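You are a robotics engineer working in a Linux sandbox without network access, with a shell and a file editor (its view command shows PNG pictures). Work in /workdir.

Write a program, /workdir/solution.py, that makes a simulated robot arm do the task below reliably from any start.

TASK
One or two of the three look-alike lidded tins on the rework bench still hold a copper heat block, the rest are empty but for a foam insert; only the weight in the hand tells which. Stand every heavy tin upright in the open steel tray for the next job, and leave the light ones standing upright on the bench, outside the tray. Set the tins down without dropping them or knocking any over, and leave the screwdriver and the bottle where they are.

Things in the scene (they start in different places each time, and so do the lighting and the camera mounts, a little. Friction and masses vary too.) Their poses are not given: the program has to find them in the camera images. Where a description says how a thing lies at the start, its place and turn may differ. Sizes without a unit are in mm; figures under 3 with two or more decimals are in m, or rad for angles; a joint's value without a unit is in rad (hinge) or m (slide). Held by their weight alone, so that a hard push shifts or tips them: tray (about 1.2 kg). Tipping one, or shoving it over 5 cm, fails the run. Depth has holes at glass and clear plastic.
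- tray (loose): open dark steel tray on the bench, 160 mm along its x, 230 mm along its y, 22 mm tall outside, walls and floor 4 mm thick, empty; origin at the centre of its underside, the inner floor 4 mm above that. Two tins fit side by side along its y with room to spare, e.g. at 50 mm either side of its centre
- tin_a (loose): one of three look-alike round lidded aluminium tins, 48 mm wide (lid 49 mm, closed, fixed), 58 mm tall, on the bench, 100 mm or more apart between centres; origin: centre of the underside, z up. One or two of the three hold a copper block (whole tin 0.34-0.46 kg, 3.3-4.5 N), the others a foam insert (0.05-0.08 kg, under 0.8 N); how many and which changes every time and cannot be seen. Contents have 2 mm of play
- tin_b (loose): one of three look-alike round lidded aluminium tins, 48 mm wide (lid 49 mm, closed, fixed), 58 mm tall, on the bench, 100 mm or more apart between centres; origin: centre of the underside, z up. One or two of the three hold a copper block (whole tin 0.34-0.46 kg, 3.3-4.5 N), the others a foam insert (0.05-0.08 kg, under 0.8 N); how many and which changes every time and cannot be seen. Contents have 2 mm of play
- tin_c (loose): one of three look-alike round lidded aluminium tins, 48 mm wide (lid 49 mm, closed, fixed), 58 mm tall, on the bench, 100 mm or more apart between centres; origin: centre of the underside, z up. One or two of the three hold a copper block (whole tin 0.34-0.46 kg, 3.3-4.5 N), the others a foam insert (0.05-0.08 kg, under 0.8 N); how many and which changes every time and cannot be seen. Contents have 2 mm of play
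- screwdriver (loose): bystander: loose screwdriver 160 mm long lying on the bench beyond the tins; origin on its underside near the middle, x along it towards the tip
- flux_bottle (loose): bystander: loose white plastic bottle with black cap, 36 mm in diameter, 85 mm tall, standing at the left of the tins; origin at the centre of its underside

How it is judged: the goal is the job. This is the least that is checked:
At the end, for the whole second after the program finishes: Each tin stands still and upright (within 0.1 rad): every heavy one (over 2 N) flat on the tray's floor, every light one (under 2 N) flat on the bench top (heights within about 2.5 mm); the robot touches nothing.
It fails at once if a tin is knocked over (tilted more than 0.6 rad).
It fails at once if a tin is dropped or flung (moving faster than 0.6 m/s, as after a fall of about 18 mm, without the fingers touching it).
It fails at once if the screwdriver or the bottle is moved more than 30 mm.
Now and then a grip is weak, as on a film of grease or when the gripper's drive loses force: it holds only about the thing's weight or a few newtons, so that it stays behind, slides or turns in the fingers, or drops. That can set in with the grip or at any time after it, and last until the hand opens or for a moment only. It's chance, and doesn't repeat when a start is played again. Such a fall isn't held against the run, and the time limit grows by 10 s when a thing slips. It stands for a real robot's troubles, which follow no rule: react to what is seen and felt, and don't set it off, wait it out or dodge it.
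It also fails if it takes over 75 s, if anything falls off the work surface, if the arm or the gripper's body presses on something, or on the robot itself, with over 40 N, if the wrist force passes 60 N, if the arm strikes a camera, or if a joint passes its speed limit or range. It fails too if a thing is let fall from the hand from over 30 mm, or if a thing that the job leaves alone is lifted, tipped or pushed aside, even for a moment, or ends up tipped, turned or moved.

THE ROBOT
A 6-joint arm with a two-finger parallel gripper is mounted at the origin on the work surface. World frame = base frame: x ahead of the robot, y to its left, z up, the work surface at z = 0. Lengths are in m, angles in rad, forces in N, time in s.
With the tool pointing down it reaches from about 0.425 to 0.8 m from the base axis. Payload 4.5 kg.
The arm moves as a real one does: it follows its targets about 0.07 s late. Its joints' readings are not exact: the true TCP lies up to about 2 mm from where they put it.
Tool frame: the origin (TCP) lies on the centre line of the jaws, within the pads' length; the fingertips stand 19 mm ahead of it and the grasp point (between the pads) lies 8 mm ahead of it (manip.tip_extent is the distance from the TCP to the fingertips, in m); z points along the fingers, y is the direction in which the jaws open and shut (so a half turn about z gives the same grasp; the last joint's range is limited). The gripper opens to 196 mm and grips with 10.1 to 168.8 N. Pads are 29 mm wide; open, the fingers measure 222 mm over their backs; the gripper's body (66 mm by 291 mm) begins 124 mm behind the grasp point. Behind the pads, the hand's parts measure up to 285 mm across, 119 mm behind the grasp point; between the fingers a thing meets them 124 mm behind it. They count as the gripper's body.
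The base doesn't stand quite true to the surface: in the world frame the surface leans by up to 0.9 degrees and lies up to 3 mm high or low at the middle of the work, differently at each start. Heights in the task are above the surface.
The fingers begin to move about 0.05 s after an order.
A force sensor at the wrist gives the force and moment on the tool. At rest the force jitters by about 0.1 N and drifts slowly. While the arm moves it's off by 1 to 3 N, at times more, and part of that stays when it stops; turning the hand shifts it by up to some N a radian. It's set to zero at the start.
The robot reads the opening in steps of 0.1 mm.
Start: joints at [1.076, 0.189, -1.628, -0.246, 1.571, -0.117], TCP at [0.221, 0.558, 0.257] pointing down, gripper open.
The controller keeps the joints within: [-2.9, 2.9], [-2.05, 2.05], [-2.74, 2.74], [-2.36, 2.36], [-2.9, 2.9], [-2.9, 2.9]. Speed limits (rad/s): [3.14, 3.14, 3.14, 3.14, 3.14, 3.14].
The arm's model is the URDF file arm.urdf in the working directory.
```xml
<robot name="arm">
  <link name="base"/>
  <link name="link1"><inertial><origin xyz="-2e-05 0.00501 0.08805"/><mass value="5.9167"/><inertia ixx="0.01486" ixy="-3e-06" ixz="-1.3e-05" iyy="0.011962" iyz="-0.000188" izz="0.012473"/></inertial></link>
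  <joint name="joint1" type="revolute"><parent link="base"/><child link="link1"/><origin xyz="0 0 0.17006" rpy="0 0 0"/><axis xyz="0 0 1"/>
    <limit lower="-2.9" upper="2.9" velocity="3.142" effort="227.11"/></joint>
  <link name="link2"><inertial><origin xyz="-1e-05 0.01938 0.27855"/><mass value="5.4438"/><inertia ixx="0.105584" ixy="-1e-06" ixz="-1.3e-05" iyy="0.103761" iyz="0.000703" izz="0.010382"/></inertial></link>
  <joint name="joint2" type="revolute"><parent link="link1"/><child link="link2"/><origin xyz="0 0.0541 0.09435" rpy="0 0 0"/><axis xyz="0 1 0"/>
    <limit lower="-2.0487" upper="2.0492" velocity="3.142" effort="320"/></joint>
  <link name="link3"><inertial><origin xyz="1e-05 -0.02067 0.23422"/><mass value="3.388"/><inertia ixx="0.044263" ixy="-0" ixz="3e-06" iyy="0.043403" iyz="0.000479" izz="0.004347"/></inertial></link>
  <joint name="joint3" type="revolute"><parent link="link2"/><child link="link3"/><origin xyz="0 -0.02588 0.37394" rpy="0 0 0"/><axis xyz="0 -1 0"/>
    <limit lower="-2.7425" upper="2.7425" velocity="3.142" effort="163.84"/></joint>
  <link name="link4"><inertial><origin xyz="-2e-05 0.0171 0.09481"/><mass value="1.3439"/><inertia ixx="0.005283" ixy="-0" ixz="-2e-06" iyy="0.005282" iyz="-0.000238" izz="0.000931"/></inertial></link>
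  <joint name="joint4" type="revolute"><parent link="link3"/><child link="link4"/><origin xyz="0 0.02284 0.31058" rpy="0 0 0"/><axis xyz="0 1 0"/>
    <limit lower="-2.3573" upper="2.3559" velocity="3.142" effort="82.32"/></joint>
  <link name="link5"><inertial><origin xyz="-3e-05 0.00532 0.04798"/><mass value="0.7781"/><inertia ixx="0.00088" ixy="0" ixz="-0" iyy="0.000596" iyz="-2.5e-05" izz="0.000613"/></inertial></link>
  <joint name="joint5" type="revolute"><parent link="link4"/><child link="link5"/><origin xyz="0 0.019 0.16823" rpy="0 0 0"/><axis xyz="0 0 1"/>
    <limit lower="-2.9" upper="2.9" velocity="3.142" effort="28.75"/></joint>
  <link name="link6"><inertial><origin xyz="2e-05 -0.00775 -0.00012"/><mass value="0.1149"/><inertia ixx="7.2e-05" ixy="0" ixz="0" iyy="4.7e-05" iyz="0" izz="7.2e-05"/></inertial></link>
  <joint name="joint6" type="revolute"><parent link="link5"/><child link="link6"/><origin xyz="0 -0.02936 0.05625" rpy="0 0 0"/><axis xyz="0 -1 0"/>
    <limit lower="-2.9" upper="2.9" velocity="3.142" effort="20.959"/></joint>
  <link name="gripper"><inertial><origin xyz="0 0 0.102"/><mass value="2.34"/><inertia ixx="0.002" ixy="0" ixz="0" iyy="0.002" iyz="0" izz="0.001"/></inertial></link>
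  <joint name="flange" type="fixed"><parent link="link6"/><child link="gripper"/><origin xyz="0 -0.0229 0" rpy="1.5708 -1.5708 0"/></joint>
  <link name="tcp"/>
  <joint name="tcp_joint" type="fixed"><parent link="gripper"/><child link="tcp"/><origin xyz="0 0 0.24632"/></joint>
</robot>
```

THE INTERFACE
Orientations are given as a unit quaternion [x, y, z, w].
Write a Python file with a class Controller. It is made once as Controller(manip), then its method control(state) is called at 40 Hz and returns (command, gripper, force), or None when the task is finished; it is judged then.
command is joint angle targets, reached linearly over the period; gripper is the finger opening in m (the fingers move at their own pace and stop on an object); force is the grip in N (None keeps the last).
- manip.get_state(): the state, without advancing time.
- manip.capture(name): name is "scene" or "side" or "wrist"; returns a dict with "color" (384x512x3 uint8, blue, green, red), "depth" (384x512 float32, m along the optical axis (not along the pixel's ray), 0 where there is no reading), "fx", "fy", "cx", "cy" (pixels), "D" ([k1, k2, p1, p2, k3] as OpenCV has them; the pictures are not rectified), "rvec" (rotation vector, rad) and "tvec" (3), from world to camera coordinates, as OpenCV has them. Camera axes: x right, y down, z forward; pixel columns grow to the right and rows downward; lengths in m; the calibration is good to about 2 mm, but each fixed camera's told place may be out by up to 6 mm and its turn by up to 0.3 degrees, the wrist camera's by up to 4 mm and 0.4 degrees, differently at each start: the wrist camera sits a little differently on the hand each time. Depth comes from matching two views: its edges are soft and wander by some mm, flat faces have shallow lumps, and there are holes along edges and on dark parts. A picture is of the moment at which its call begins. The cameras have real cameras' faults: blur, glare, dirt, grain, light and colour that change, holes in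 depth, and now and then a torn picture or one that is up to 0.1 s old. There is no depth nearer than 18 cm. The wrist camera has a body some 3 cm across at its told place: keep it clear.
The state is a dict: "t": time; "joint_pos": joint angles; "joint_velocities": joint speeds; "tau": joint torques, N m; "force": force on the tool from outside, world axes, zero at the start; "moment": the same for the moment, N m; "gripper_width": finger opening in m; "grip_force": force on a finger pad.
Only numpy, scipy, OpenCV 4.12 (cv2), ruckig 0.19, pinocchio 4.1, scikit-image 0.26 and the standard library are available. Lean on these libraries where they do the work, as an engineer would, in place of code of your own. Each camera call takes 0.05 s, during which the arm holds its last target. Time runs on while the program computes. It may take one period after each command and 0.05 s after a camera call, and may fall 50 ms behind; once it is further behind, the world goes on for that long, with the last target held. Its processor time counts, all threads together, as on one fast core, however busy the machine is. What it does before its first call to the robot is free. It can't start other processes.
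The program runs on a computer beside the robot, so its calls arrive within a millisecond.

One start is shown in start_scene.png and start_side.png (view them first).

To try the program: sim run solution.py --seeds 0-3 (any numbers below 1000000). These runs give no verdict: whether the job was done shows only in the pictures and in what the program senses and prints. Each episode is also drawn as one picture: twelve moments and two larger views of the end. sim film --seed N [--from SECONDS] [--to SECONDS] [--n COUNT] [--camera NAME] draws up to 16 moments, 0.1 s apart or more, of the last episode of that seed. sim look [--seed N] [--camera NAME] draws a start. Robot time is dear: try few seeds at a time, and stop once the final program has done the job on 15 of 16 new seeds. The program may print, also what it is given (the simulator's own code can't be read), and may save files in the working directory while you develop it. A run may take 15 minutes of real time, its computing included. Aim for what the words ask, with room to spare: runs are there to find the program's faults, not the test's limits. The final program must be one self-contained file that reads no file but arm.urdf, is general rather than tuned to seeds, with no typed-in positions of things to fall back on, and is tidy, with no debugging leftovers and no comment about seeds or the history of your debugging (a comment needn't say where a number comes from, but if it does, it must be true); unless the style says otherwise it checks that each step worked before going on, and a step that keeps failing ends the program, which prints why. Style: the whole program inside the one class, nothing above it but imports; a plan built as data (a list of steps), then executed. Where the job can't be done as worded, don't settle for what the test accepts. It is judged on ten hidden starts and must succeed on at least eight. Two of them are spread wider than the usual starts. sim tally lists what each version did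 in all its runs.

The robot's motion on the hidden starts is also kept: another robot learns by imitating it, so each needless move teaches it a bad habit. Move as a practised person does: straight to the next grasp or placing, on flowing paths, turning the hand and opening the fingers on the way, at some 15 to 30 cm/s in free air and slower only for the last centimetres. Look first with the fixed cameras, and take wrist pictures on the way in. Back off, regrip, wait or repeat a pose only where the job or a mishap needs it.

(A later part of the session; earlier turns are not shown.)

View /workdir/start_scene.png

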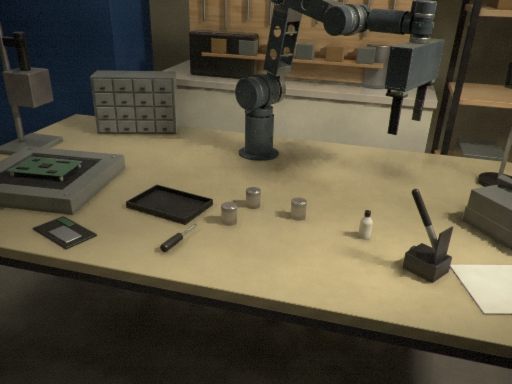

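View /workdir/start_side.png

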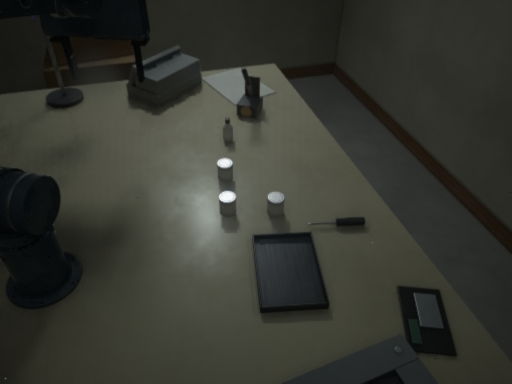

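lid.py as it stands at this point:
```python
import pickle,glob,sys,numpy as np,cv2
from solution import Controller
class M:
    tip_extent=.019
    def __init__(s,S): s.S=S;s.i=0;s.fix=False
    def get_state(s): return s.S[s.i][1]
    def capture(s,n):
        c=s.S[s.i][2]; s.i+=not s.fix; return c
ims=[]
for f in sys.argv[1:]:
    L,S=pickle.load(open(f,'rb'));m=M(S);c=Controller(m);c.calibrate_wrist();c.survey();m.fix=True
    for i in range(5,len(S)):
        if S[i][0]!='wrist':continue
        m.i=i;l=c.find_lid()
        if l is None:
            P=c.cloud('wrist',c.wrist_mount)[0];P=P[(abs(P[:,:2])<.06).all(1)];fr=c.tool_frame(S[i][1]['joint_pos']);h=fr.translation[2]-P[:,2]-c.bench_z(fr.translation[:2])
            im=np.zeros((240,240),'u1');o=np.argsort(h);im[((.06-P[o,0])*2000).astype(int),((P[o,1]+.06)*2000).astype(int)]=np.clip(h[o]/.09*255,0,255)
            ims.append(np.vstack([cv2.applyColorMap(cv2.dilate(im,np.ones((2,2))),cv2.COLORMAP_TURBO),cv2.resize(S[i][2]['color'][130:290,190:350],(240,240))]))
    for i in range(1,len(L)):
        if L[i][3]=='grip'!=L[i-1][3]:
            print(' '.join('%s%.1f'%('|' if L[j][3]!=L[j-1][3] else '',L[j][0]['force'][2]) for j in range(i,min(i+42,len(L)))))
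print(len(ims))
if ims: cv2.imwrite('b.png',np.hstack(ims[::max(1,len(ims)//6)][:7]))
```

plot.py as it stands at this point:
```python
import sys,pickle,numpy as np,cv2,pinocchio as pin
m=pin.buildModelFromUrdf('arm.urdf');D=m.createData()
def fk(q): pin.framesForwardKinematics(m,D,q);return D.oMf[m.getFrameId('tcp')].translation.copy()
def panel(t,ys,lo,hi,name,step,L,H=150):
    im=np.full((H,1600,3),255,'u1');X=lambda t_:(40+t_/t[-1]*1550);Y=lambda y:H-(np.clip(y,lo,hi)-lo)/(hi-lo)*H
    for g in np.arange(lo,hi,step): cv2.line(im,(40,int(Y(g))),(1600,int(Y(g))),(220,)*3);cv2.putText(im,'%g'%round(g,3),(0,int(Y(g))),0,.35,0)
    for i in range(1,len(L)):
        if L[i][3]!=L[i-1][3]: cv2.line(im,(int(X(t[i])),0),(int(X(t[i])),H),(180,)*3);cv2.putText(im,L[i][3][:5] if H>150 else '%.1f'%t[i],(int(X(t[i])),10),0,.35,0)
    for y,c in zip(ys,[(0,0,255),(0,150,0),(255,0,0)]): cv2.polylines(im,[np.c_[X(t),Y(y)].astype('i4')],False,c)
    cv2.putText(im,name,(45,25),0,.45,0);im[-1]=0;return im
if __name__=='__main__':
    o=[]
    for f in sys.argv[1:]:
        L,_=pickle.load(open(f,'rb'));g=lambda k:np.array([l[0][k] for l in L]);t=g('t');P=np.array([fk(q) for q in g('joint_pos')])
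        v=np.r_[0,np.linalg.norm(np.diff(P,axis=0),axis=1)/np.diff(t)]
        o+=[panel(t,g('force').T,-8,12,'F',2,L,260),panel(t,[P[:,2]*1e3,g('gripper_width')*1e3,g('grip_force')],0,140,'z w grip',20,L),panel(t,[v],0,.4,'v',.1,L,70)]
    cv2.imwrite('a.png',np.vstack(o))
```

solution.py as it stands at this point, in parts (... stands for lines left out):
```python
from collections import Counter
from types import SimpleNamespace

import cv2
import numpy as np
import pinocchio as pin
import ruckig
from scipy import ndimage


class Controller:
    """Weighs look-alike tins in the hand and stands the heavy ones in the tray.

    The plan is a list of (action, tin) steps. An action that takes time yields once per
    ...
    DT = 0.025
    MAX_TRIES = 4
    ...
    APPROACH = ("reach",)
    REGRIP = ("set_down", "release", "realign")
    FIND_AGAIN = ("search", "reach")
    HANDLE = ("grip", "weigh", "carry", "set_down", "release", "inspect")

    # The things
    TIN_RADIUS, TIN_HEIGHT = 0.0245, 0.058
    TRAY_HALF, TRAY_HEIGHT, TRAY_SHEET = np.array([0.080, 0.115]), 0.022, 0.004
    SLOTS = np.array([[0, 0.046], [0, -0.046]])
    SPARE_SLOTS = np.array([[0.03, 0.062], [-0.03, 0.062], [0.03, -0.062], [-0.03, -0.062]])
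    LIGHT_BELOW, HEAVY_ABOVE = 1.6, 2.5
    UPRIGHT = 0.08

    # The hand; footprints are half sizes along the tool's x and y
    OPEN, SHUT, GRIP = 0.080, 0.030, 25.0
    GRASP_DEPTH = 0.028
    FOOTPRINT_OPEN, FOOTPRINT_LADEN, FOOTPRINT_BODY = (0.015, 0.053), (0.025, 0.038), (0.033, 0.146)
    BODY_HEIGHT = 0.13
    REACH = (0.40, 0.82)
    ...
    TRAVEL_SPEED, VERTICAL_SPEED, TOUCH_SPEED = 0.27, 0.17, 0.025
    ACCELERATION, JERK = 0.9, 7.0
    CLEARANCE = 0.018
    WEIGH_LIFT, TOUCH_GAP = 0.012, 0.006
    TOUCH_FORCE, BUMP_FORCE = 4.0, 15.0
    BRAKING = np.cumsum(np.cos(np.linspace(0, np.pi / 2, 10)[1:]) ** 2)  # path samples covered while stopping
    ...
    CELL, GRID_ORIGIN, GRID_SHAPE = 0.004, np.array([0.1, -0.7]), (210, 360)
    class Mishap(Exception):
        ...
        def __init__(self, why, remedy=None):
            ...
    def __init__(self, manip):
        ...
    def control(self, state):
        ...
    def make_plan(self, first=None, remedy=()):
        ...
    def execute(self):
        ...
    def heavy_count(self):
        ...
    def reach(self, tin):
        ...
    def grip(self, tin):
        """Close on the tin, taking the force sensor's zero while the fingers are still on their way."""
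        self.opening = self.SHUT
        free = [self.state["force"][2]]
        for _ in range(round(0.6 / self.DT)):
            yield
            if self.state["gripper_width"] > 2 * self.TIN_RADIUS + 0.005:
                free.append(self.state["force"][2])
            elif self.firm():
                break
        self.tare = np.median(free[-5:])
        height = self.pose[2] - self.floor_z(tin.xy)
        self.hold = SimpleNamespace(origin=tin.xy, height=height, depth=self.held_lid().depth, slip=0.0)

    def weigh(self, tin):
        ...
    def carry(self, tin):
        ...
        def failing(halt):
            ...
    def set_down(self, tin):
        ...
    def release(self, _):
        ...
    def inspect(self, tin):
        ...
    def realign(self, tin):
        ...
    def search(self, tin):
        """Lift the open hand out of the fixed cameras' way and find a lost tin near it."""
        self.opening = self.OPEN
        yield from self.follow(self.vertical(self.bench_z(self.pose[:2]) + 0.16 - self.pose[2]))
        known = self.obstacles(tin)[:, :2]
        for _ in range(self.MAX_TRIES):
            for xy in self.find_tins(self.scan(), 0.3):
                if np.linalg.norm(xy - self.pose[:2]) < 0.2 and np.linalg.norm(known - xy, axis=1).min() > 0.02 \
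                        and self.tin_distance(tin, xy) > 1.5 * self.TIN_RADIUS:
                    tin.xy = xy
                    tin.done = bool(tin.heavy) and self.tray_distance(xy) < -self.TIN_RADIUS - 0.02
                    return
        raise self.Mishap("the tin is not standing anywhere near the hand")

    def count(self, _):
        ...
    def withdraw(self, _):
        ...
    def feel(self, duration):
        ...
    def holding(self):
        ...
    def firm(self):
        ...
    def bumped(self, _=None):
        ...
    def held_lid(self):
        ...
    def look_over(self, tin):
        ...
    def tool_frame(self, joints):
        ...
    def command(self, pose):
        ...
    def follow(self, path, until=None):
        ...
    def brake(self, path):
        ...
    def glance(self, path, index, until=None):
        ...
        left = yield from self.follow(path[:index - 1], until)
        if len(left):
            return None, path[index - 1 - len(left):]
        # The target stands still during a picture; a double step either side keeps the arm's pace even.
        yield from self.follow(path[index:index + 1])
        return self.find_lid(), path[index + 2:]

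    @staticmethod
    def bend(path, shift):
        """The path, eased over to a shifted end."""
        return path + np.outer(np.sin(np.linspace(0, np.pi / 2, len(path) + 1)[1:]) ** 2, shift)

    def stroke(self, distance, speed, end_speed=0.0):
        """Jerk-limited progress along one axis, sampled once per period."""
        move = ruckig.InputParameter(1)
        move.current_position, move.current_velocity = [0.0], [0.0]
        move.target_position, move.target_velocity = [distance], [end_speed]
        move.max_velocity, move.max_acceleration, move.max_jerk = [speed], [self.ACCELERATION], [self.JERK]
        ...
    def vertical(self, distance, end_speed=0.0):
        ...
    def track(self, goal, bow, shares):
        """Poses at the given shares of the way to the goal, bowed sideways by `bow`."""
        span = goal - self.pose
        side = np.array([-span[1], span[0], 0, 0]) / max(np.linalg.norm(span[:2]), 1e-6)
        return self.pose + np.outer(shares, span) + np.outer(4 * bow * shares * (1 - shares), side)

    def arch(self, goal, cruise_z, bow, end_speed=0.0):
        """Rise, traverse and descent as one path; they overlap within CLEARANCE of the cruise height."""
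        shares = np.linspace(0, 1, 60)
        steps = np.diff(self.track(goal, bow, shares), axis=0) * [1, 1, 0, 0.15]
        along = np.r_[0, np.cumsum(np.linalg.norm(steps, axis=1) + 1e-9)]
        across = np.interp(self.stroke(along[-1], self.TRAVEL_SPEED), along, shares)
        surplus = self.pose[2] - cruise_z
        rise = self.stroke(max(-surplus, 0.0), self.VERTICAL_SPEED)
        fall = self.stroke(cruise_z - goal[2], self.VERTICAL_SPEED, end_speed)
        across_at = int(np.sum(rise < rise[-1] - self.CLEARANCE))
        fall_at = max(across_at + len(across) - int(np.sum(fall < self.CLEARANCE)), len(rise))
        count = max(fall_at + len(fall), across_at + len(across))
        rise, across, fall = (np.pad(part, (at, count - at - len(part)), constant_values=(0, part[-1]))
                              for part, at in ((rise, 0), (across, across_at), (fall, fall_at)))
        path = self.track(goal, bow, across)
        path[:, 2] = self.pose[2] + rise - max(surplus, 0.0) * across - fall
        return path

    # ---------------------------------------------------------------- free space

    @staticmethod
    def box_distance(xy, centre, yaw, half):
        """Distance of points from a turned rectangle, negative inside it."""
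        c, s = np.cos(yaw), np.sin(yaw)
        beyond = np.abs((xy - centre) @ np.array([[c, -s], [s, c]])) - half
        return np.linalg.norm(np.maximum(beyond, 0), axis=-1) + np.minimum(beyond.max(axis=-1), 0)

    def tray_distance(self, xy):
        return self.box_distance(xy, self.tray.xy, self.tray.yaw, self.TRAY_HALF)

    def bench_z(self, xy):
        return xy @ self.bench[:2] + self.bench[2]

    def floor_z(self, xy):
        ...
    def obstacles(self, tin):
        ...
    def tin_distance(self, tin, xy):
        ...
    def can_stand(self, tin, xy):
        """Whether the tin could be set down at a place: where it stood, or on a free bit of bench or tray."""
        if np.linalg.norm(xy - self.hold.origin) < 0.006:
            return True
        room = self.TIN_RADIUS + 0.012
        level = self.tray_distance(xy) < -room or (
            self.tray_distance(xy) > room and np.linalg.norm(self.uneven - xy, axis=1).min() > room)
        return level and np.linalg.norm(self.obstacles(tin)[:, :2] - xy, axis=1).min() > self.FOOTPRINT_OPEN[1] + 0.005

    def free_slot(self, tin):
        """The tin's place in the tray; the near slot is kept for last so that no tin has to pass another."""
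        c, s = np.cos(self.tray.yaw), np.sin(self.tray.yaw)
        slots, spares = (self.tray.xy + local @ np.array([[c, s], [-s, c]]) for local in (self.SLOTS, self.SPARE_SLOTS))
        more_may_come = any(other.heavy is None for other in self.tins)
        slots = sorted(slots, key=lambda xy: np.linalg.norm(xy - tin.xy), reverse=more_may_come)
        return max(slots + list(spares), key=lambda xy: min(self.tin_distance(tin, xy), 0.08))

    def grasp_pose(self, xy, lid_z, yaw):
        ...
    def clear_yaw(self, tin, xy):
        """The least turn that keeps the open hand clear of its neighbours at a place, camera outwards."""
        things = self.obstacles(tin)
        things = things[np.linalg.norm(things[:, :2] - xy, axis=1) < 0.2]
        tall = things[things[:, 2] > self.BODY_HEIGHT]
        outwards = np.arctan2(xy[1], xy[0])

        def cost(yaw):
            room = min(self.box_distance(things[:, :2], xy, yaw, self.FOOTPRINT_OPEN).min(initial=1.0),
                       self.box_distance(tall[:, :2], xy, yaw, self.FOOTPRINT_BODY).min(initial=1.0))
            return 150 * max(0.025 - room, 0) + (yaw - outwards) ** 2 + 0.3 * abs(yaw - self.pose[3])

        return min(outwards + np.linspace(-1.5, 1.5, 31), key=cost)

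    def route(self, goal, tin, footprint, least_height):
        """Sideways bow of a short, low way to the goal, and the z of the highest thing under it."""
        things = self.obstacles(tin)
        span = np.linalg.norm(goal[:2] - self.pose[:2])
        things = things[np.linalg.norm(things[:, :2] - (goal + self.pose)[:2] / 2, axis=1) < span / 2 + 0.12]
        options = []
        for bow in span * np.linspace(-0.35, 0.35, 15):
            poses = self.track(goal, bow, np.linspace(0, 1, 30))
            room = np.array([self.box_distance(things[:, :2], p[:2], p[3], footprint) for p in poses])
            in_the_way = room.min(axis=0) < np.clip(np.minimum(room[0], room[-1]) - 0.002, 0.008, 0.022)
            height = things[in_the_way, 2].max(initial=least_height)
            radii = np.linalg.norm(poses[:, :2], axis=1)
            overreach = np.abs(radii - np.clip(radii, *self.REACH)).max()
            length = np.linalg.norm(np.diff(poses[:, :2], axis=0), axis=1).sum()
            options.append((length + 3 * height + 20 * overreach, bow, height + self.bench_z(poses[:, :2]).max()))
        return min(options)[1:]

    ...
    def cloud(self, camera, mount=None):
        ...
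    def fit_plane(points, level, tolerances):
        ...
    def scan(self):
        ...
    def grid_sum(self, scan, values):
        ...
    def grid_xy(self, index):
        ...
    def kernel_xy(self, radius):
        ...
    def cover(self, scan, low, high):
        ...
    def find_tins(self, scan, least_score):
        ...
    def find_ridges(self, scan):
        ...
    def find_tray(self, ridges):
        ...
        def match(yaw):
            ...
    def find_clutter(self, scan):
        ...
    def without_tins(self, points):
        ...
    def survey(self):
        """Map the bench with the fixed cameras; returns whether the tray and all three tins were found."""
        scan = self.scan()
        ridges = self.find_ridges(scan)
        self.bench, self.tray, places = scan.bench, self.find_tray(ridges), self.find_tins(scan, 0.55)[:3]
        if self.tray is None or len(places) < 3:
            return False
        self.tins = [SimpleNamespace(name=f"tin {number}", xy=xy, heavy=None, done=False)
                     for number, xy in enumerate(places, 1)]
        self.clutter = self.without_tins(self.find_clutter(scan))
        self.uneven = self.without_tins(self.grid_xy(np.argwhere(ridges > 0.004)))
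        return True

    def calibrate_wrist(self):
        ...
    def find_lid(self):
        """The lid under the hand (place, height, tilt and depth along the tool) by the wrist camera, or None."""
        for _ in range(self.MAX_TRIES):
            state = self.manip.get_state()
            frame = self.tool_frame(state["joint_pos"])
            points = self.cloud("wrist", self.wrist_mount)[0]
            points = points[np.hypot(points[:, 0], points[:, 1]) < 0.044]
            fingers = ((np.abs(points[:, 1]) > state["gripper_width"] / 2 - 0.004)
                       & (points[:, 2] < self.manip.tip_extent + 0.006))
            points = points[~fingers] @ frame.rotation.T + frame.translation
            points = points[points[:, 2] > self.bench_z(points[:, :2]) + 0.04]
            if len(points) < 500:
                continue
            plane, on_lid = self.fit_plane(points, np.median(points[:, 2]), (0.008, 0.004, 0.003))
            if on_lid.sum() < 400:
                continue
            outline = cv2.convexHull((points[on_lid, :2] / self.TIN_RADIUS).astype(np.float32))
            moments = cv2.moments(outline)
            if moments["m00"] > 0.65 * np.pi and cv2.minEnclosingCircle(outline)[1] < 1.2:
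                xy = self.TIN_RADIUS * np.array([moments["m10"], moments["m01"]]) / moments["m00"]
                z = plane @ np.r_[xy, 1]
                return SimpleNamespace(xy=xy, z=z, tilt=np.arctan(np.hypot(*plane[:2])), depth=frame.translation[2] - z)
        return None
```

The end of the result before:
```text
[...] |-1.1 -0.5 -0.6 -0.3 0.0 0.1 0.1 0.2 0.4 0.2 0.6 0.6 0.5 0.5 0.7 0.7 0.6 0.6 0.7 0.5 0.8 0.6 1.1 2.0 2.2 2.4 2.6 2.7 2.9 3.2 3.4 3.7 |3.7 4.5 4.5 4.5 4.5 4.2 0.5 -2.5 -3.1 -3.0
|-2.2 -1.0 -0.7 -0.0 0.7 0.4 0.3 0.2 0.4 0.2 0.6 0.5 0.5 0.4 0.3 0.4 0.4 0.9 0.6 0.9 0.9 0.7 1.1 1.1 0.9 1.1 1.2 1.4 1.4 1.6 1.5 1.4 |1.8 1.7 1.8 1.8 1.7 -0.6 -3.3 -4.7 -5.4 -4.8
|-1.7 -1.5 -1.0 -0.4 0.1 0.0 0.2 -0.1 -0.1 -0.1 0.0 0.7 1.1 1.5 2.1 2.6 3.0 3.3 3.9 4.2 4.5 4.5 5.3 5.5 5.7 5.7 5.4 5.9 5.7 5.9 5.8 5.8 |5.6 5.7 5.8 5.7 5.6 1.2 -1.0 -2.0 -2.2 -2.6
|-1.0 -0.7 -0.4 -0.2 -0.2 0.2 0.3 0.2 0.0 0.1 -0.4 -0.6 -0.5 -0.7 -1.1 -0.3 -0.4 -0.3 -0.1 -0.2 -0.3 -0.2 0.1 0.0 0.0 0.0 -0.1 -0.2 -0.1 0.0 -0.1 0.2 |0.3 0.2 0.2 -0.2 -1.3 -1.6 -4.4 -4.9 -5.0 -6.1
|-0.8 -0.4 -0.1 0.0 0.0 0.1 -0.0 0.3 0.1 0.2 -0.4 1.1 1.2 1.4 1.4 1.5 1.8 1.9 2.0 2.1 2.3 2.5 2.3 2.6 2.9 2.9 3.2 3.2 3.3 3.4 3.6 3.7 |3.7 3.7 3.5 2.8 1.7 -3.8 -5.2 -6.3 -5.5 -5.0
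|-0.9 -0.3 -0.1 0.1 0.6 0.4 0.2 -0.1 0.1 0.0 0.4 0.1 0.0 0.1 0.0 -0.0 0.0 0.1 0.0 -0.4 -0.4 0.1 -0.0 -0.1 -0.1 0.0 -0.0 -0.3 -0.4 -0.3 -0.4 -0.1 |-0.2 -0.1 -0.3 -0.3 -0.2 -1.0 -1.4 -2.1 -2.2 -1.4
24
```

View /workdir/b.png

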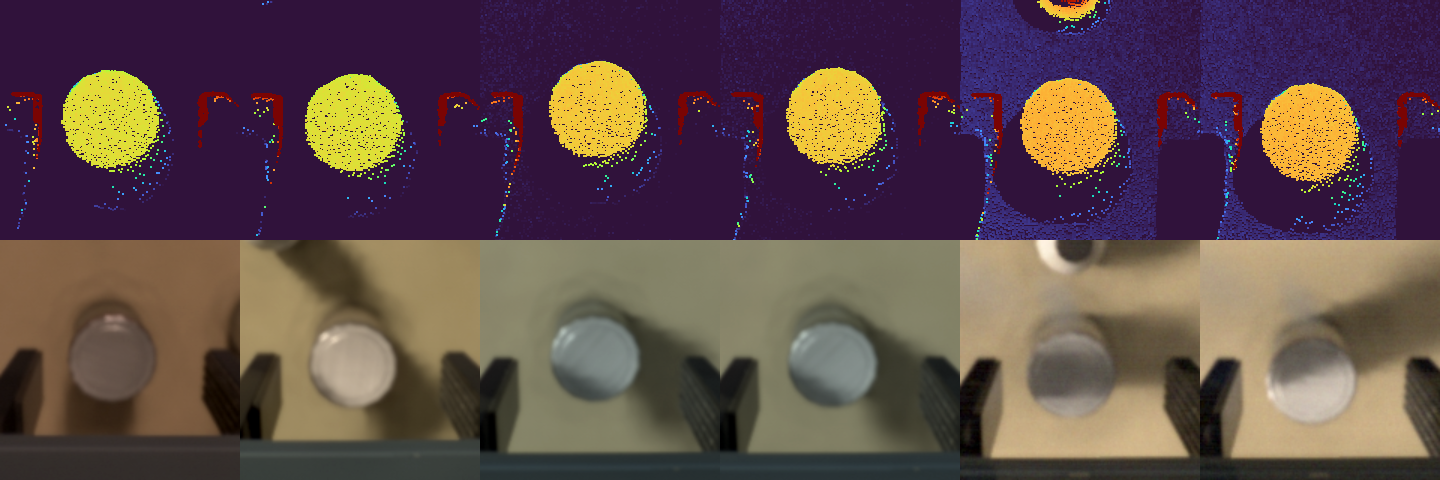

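```bash
cd /workdir; head -7 edit.py > ed.py; cat ed.py - > edit.py <<'E'
rep("from scipy import ndimage","from scipy import ndimage, spatial")
between("            if on_lid.sum() < 400","            moments =",'''            points = points[on_lid, :2]
            points = points[spatial.cKDTree(points).query_ball_point(points, 0.003, return_length=True) >= 14]
            if len(points) < 400:
                continue
            outline = cv2.convexHull((points / self.TIN_RADIUS).astype(np.float32))
''')
rep("self.tare = np.median(free[-5:])","self.tare = (self.tare + np.median(free[-5:])) / 2")
rep("taking the force sensor's zero","refreshing the force sensor's zero")
rep("1.6, 2.5","1.7, 2.4")
between("        shares = np.linspace(0, 1, 60)","    # ---------------------------------------------------------------- free",'''        level_goal = np.r_[goal[:2], min(self.pose[2], cruise_z), goal[3]]
        shares = np.linspace(0, 1, 60)
        steps = np.diff(self.track(level_goal, bow, shares), axis=0) * [1, 1, 1, self.FOOTPRINT_BODY[1]]
        along = np.r_[0, np.cumsum(np.linalg.norm(steps, axis=1) + 1e-9)]
        rise = self.stroke(cruise_z - level_goal[2], self.VERTICAL_SPEED)
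        across = self.stroke(along[-1], self.TRAVEL_SPEED)
        fall = self.stroke(cruise_z - goal[2], self.VERTICAL_SPEED, end_speed)
        across_at = max(np.sum(rise < rise[-1] - self.CLEARANCE) - np.sum(across < 0.003), 0)
        fall_at = max(across_at + len(across) - np.sum(fall < self.CLEARANCE), len(rise))
        count = max(fall_at + len(fall), across_at + len(across))
        rise, across, fall = (np.pad(part, (at, count - at - len(part)), constant_values=(0, part[-1]))
                              for part, at in ((rise, 0), (across, across_at), (fall, fall_at)))
        return self.track(level_goal, bow, np.interp(across, along, shares)) + np.outer(rise - fall, [0, 0, 1, 0])

''')
rep("    TRAY_HALF,","    SCREWDRIVER_SHAFT = 0.08  # too thin to show in depth, so this much room is left around the handle\n    TRAY_HALF,")
between("        level = self.tray_distance","    def free_slot",'''        in_tray = self.tray_distance(xy) < -room
        on_bench = self.tray_distance(xy) > room and self.nearest(self.uneven, xy) > room + self.SCREWDRIVER_SHAFT
        return (in_tray or on_bench) and self.nearest(self.obstacles(tin), xy) > self.FOOTPRINT_OPEN[1] + 0.005

''')
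rep("    def tray_distance",'''    @staticmethod
    def nearest(points, xy):
        return np.linalg.norm(points[:, :2] - xy, axis=1).min(initial=np.inf)

    def tray_distance''')
between("        known = self.obstacles","                    tin.xy = xy",'''        for _ in range(self.MAX_TRIES):
            for xy in self.find_tins(self.scan(), 0.3):
                if (np.linalg.norm(xy - self.pose[:2]) < 0.2 and self.nearest(self.clutter, xy) > 0.02
                        and self.tin_distance(tin, xy) > 1.5 * self.TIN_RADIUS):
''')
rep("        self.uneven = self.without_tins(self.grid_xy(np.argwhere(ridges > 0.004)))",'''        uneven = self.without_tins(self.grid_xy(np.argwhere(ndimage.binary_opening(ridges > 0.004, np.ones((3, 3))))))
        self.uneven = uneven[self.tray_distance(uneven) > 0.015]''')
open('solution.py','w').write(s)
E
python3 edit.py; python3 lid.py data/r_* old/r_* | tail -1; cat solution.py hook.txt > dev.py; mv data/r_* old; sim run dev.py --seeds 3-7; python3 plot.py $(ls data/r_* | head -3)
```

View /workdir/a.png

```text
1
seed 3: ran (14.81 s, 0.11 s of it while the program computed)
  peaks (forces smoothed over 0.04 s; joint_speed as a share of its limit): {'wrist_N': 15.5, 'joint_speed': 0.26}
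  printed:
    tin 2 weighs 4.5 N: heavy.
    tin 3 weighs 4.3 N: heavy.
    tin 1 is light, as at most two are heavy.
    Done: 2 heavy in the tray, the rest on the bench.
    log data/r_1799215431403.pkl
seed 4: ran (19.45 s, 0.12 s of it while the program computed)
  peaks (forces smoothed over 0.04 s; joint_speed as a share of its limit): {'wrist_N': 15.04, 'joint_speed': 0.29}
  printed:
    tin 1 weighs 4.1 N: heavy.
    tin 2 weighs 0.8 N: light.
    tin 3 weighs 1.1 N: light.
    Done: 1 heavy in the tray, the rest on the bench.
    log data/r_1799215435226.pkl
seed 5: ran (16.38 s, 0.13 s of it while the program computed)
  peaks (forces smoothed over 0.04 s; joint_speed as a share of its limit): {'wrist_N': 15.88, 'joint_speed': 0.32}
  printed:
    tin 1 weighs 1.3 N: light.
    tin 3 weighs 4.1 N: heavy.
    tin 2 weighs 1.2 N: light.
    Done: 1 heavy in the tray, the rest on the bench.
    log data/r_1799215435531.pkl
seed 6: ran (19.01 s, 0.13 s of it while the program computed)
  peaks (forces smoothed over 0.04 s; joint_speed as a share of its limit): {'wrist_N': 14.5, 'joint_speed': 0.26}
  printed:
    tin 1 weighs 4.5 N: heavy.
    tin 2 weighs 0.4 N: light.
       lid t=11.71 tries 2 namespace(xy=array([0.51123936, 0.09639488]), z=np.float64(0.06482113706322555), tilt=np.float64(0.024200996916338695), depth=np.float64(-0.01078063174877257))
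    tin 3 weighs 3.9 N: heavy.
    Done: 2 heavy in the tray, the rest on the bench.
    log data/r_1799215437430.pkl
seed 7: ran (16.9 s, 0.12 s of it while the program computed)
  peaks (forces smoothed over 0.04 s; joint_speed as a share of its limit): {'wrist_N': 8.73, 'joint_speed': 0.35}
  printed:
    tin 1 weighs 4.1 N: heavy.
       lid t=7.25 tries 2 namespace(xy=array([ 0.65036649, -0.19422273]), z=np.float64(0.06199276842170585), tilt=np.float64(0.016507540089643204), depth=np.float64(-0.009878470289901832))
    tin 3 weighs 4.7 N: heavy.
    tin 2 is light, as at most two are heavy.
    Done: 2 heavy in the tray, the rest on the bench.
    log data/r_1799215452435.pkl
seed 3 drawn, picture: /workdir/pics/film_20_3.png
seed 4 drawn, picture: /workdir/pics/film_20_4.png
seed 5 drawn, picture: /workdir/pics/film_20_5.png
seed 6 drawn, picture: /workdir/pics/film_20_6.png
seed 7 drawn, picture: /workdir/pics/film_20_7.png
5 run
```

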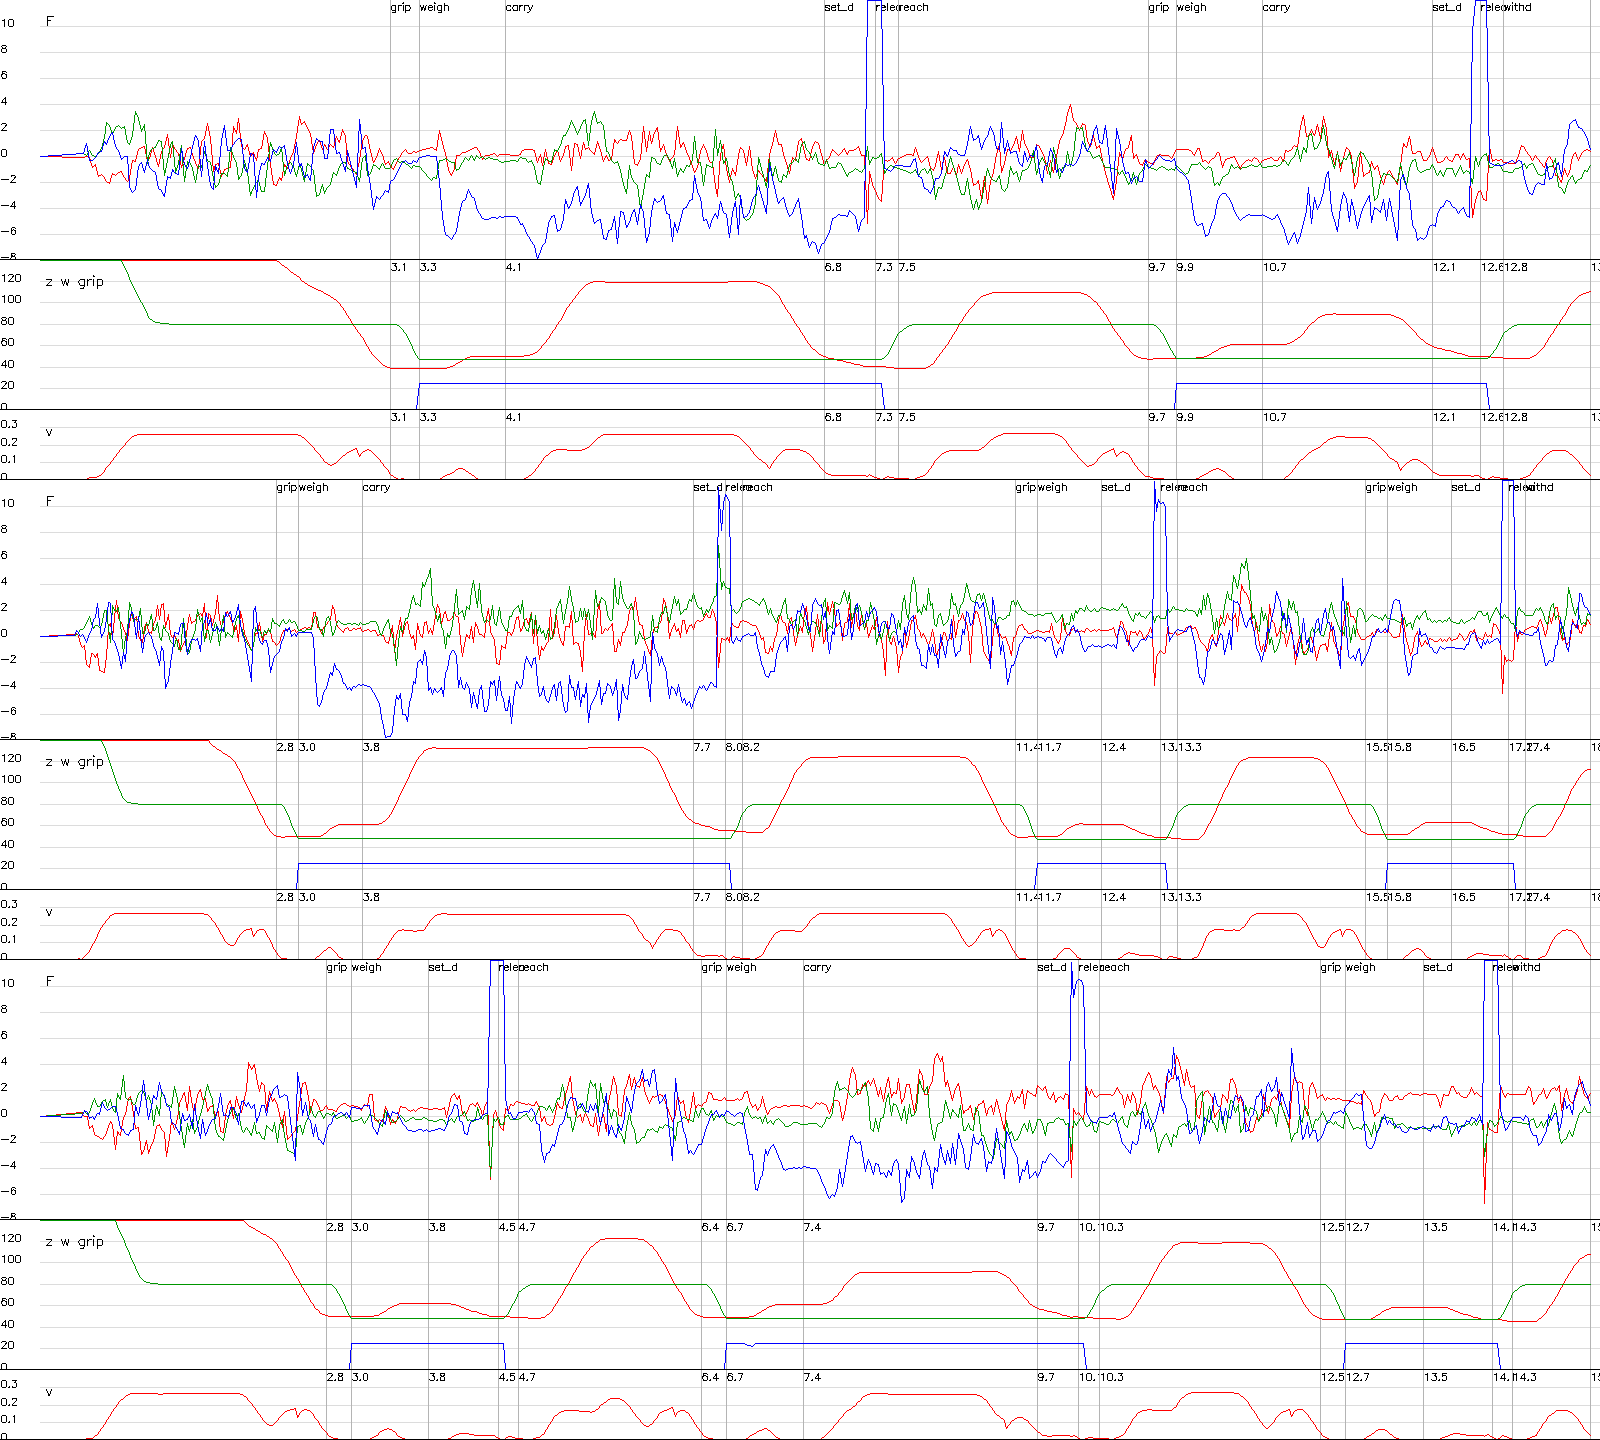

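View /workdir/pics/film_20_3.png

```bash
cd /workdir; sim tally; python3 lid.py data/r_* old/r_* | tail -1
```

View /workdir/b.png

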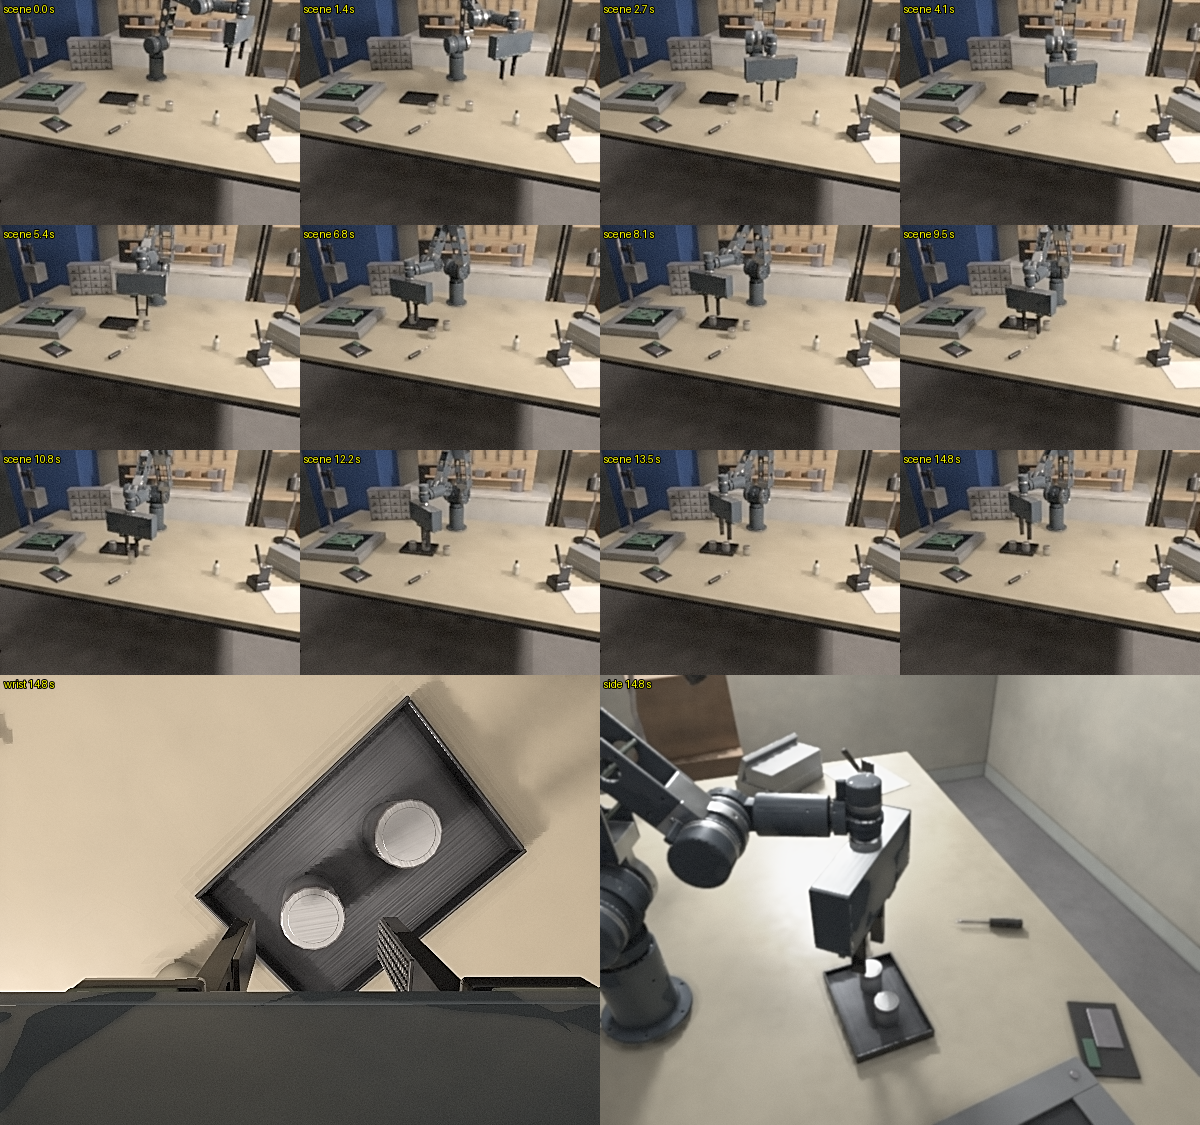

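```text
version 1, grab.py: 8 runs, on seeds 0-7; peak wrist force 0 N, highest fall 0 mm, largest shift of a thing to be left alone 0 mm
version 2, dev.py: 3 runs, on seeds 5-7; peak wrist force 14 N, highest fall 0 mm, largest shift of a thing to be left alone 2 mm
version 3, dev.py: 4 runs, on seeds 4-7; peak wrist force 17 N, highest fall 1 mm, largest shift of a thing to be left alone 623 mm
version 4, dev.py: 5 runs, on seeds 3-7; peak wrist force 16 N, highest fall 2 mm, largest shift of a thing to be left alone 679 mm
The program as it stands hasn't run.
3
```

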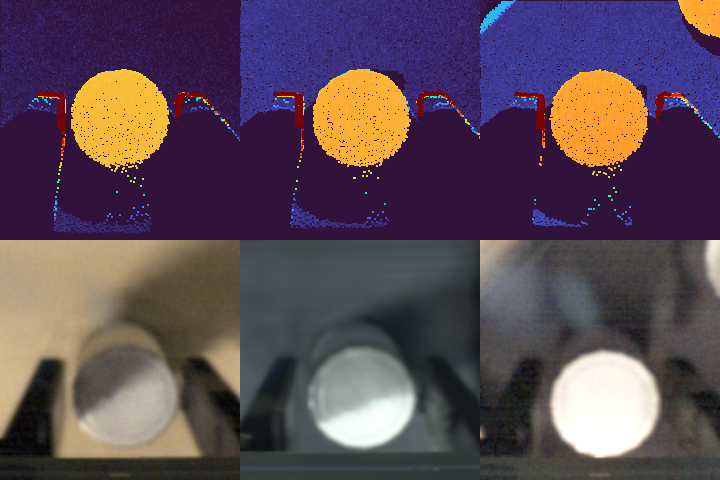

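```bash
cd /workdir; python3 - <<'E'
import pickle,glob,numpy as np
for f in sorted(glob.glob('old/r_*'))+sorted(glob.glob('data/r_*')):
    L,_=pickle.load(open(f,'rb'));o=[]
    for i in range(1,len(L)):
        if L[i][3]=='carry'!=L[i-1][3]: a=L[i][1]
        if L[i-1][3]=='carry'!=L[i][3]: o.append(round(1e3*np.linalg.norm((L[i][1]-a)[:2])))
    print(f,o)
E
cat ed.py - > edit.py <<'E'
rep("[[0, 0.046], [0, -0.046]]","[[0, 0.05], [0, -0.05]]")
rep("max(0.025 - room, 0)","max(0.02 - room, 0)")
rep("1.7, 2.4","1.8, 2.6")
rep('''bowed sideways by `bow`."""''','''on a cubic with two sideways offsets `bow`."""''')
rep("        return self.pose + np.outer(shares, span) + np.outer(4 * bow * shares * (1 - shares), side)",
"""        sideways = 3 * shares * (1 - shares) * (bow[0] * (1 - shares) + bow[1] * shares)
        return self.pose + np.outer(shares, span) + np.outer(sideways, side)""")
between("        c, s = np.cos(yaw), np.sin(yaw)\n        beyond","    @staticmethod\n    def nearest",'''        offset = xy - centre
        local = (offset[..., 0] + 1j * offset[..., 1]) * np.exp(-1j * yaw)
        x, y = np.abs(local.real) - half[0], np.abs(local.imag) - half[1]
        return np.sqrt(np.maximum(x, 0) ** 2 + np.maximum(y, 0) ** 2) + np.minimum(np.maximum(x, y), 0)

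''')
between("        things = self.obstacles(tin)\n        span","            in_the_way",'''        span = np.linalg.norm(goal[:2] - self.pose[:2])
        offsets = min(0.6 * span, 0.2) * np.linspace(-1, 1, 7)
        things = self.obstacles(tin)
        heading = np.arctan2(*(goal - self.pose)[1::-1])
        things = things[self.box_distance(things[:, :2], (goal + self.pose)[:2] / 2, heading,
                                          (span / 2, 0.75 * offsets[-1])) < 0.08]
        options = []
        for bow in product(offsets, repeat=2):
            poses = self.track(goal, bow, np.linspace(0, 1, 30))
            room = self.box_distance(things[:, :2], poses[:, None, :2], poses[:, 3:], footprint)
''')
rep("from types","from itertools import product\nfrom types")
open('solution.py','w').write(s)
E
python3 edit.py
cat > off2.py <<'E'
exec(open('off.py').read().split('ims=[]')[0])
ims=[]
for f in sorted(glob.glob('data/g_*')):
    d=pickle.load(open(f,'rb'));c=Controller(M(d));c.calibrate_wrist();c.survey()
    im=ortho(d['side'][0],.022);im=(255*(im/im.max())**.7).astype('u1');px=lambda p:(int((p[0]-.25)/.002),int((.5-p[1])/.002))
    for p in c.uneven: cv2.circle(im,px(p),1,(255,0,255))
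    for t in c.tins:
        cv2.circle(im,px(t.xy),12,(0,0,255));c.pose=np.r_[t.xy,.06,c.clear_yaw(t,t.xy)];t0=time.time();s=c.free_slot(t);g=np.r_[s,.06,c.clear_yaw(t,s)]
        b,top=c.route(g,t,c.FOOTPRINT_LADEN,.022);print(round(top,3),round(time.time()-t0,3),end=' | ')
        cv2.polylines(im,[np.array([px(p) for p in c.track(g,b,np.linspace(0,1,30))])],False,(0,200,0) if top<.045 else (255,0,0),2)
    print();ims.append(im)
cv2.imwrite('b.png',np.vstack([np.hstack(ims[:4]),np.hstack(ims[4:8])]))
E
OMP_NUM_THREADS=1 python3 off2.py
```

View /workdir/b.png

```text
old/r_1799215169552.pkl [0, 0, 0]
old/r_1799215169964.pkl [0, 0, 0]
old/r_1799215171973.pkl [0, 0, 0]
old/r_1799215284887.pkl []
old/r_1799215285904.pkl []
old/r_1799215298442.pkl [614]
old/r_1799215306501.pkl [622, 166]
data/r_1799215431403.pkl [394, 167]
data/r_1799215435226.pkl [677]
data/r_1799215435531.pkl [378]
data/r_1799215437430.pkl [623, 166]
data/r_1799215452435.pkl [614, 483]
0.053 0.005 | 0.013 0.005 | 0.015 0.005 | 
0.031 0.006 | 0.03 0.006 | 0.03 0.005 | 
0.021 0.006 | 0.02 0.006 | 0.019 0.005 | 
0.017 0.005 | 0.016 0.005 | 0.015 0.005 | 
0.027 0.005 | 0.026 0.005 | 0.024 0.004 | 
0.028 0.009 | 0.027 0.005 | 0.027 0.005 | 
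0.029 0.006 | 0.029 0.004 | 0.029 0.006 | 
0.028 0.009 | 0.026 0.006 | 0.026 0.004 |
```

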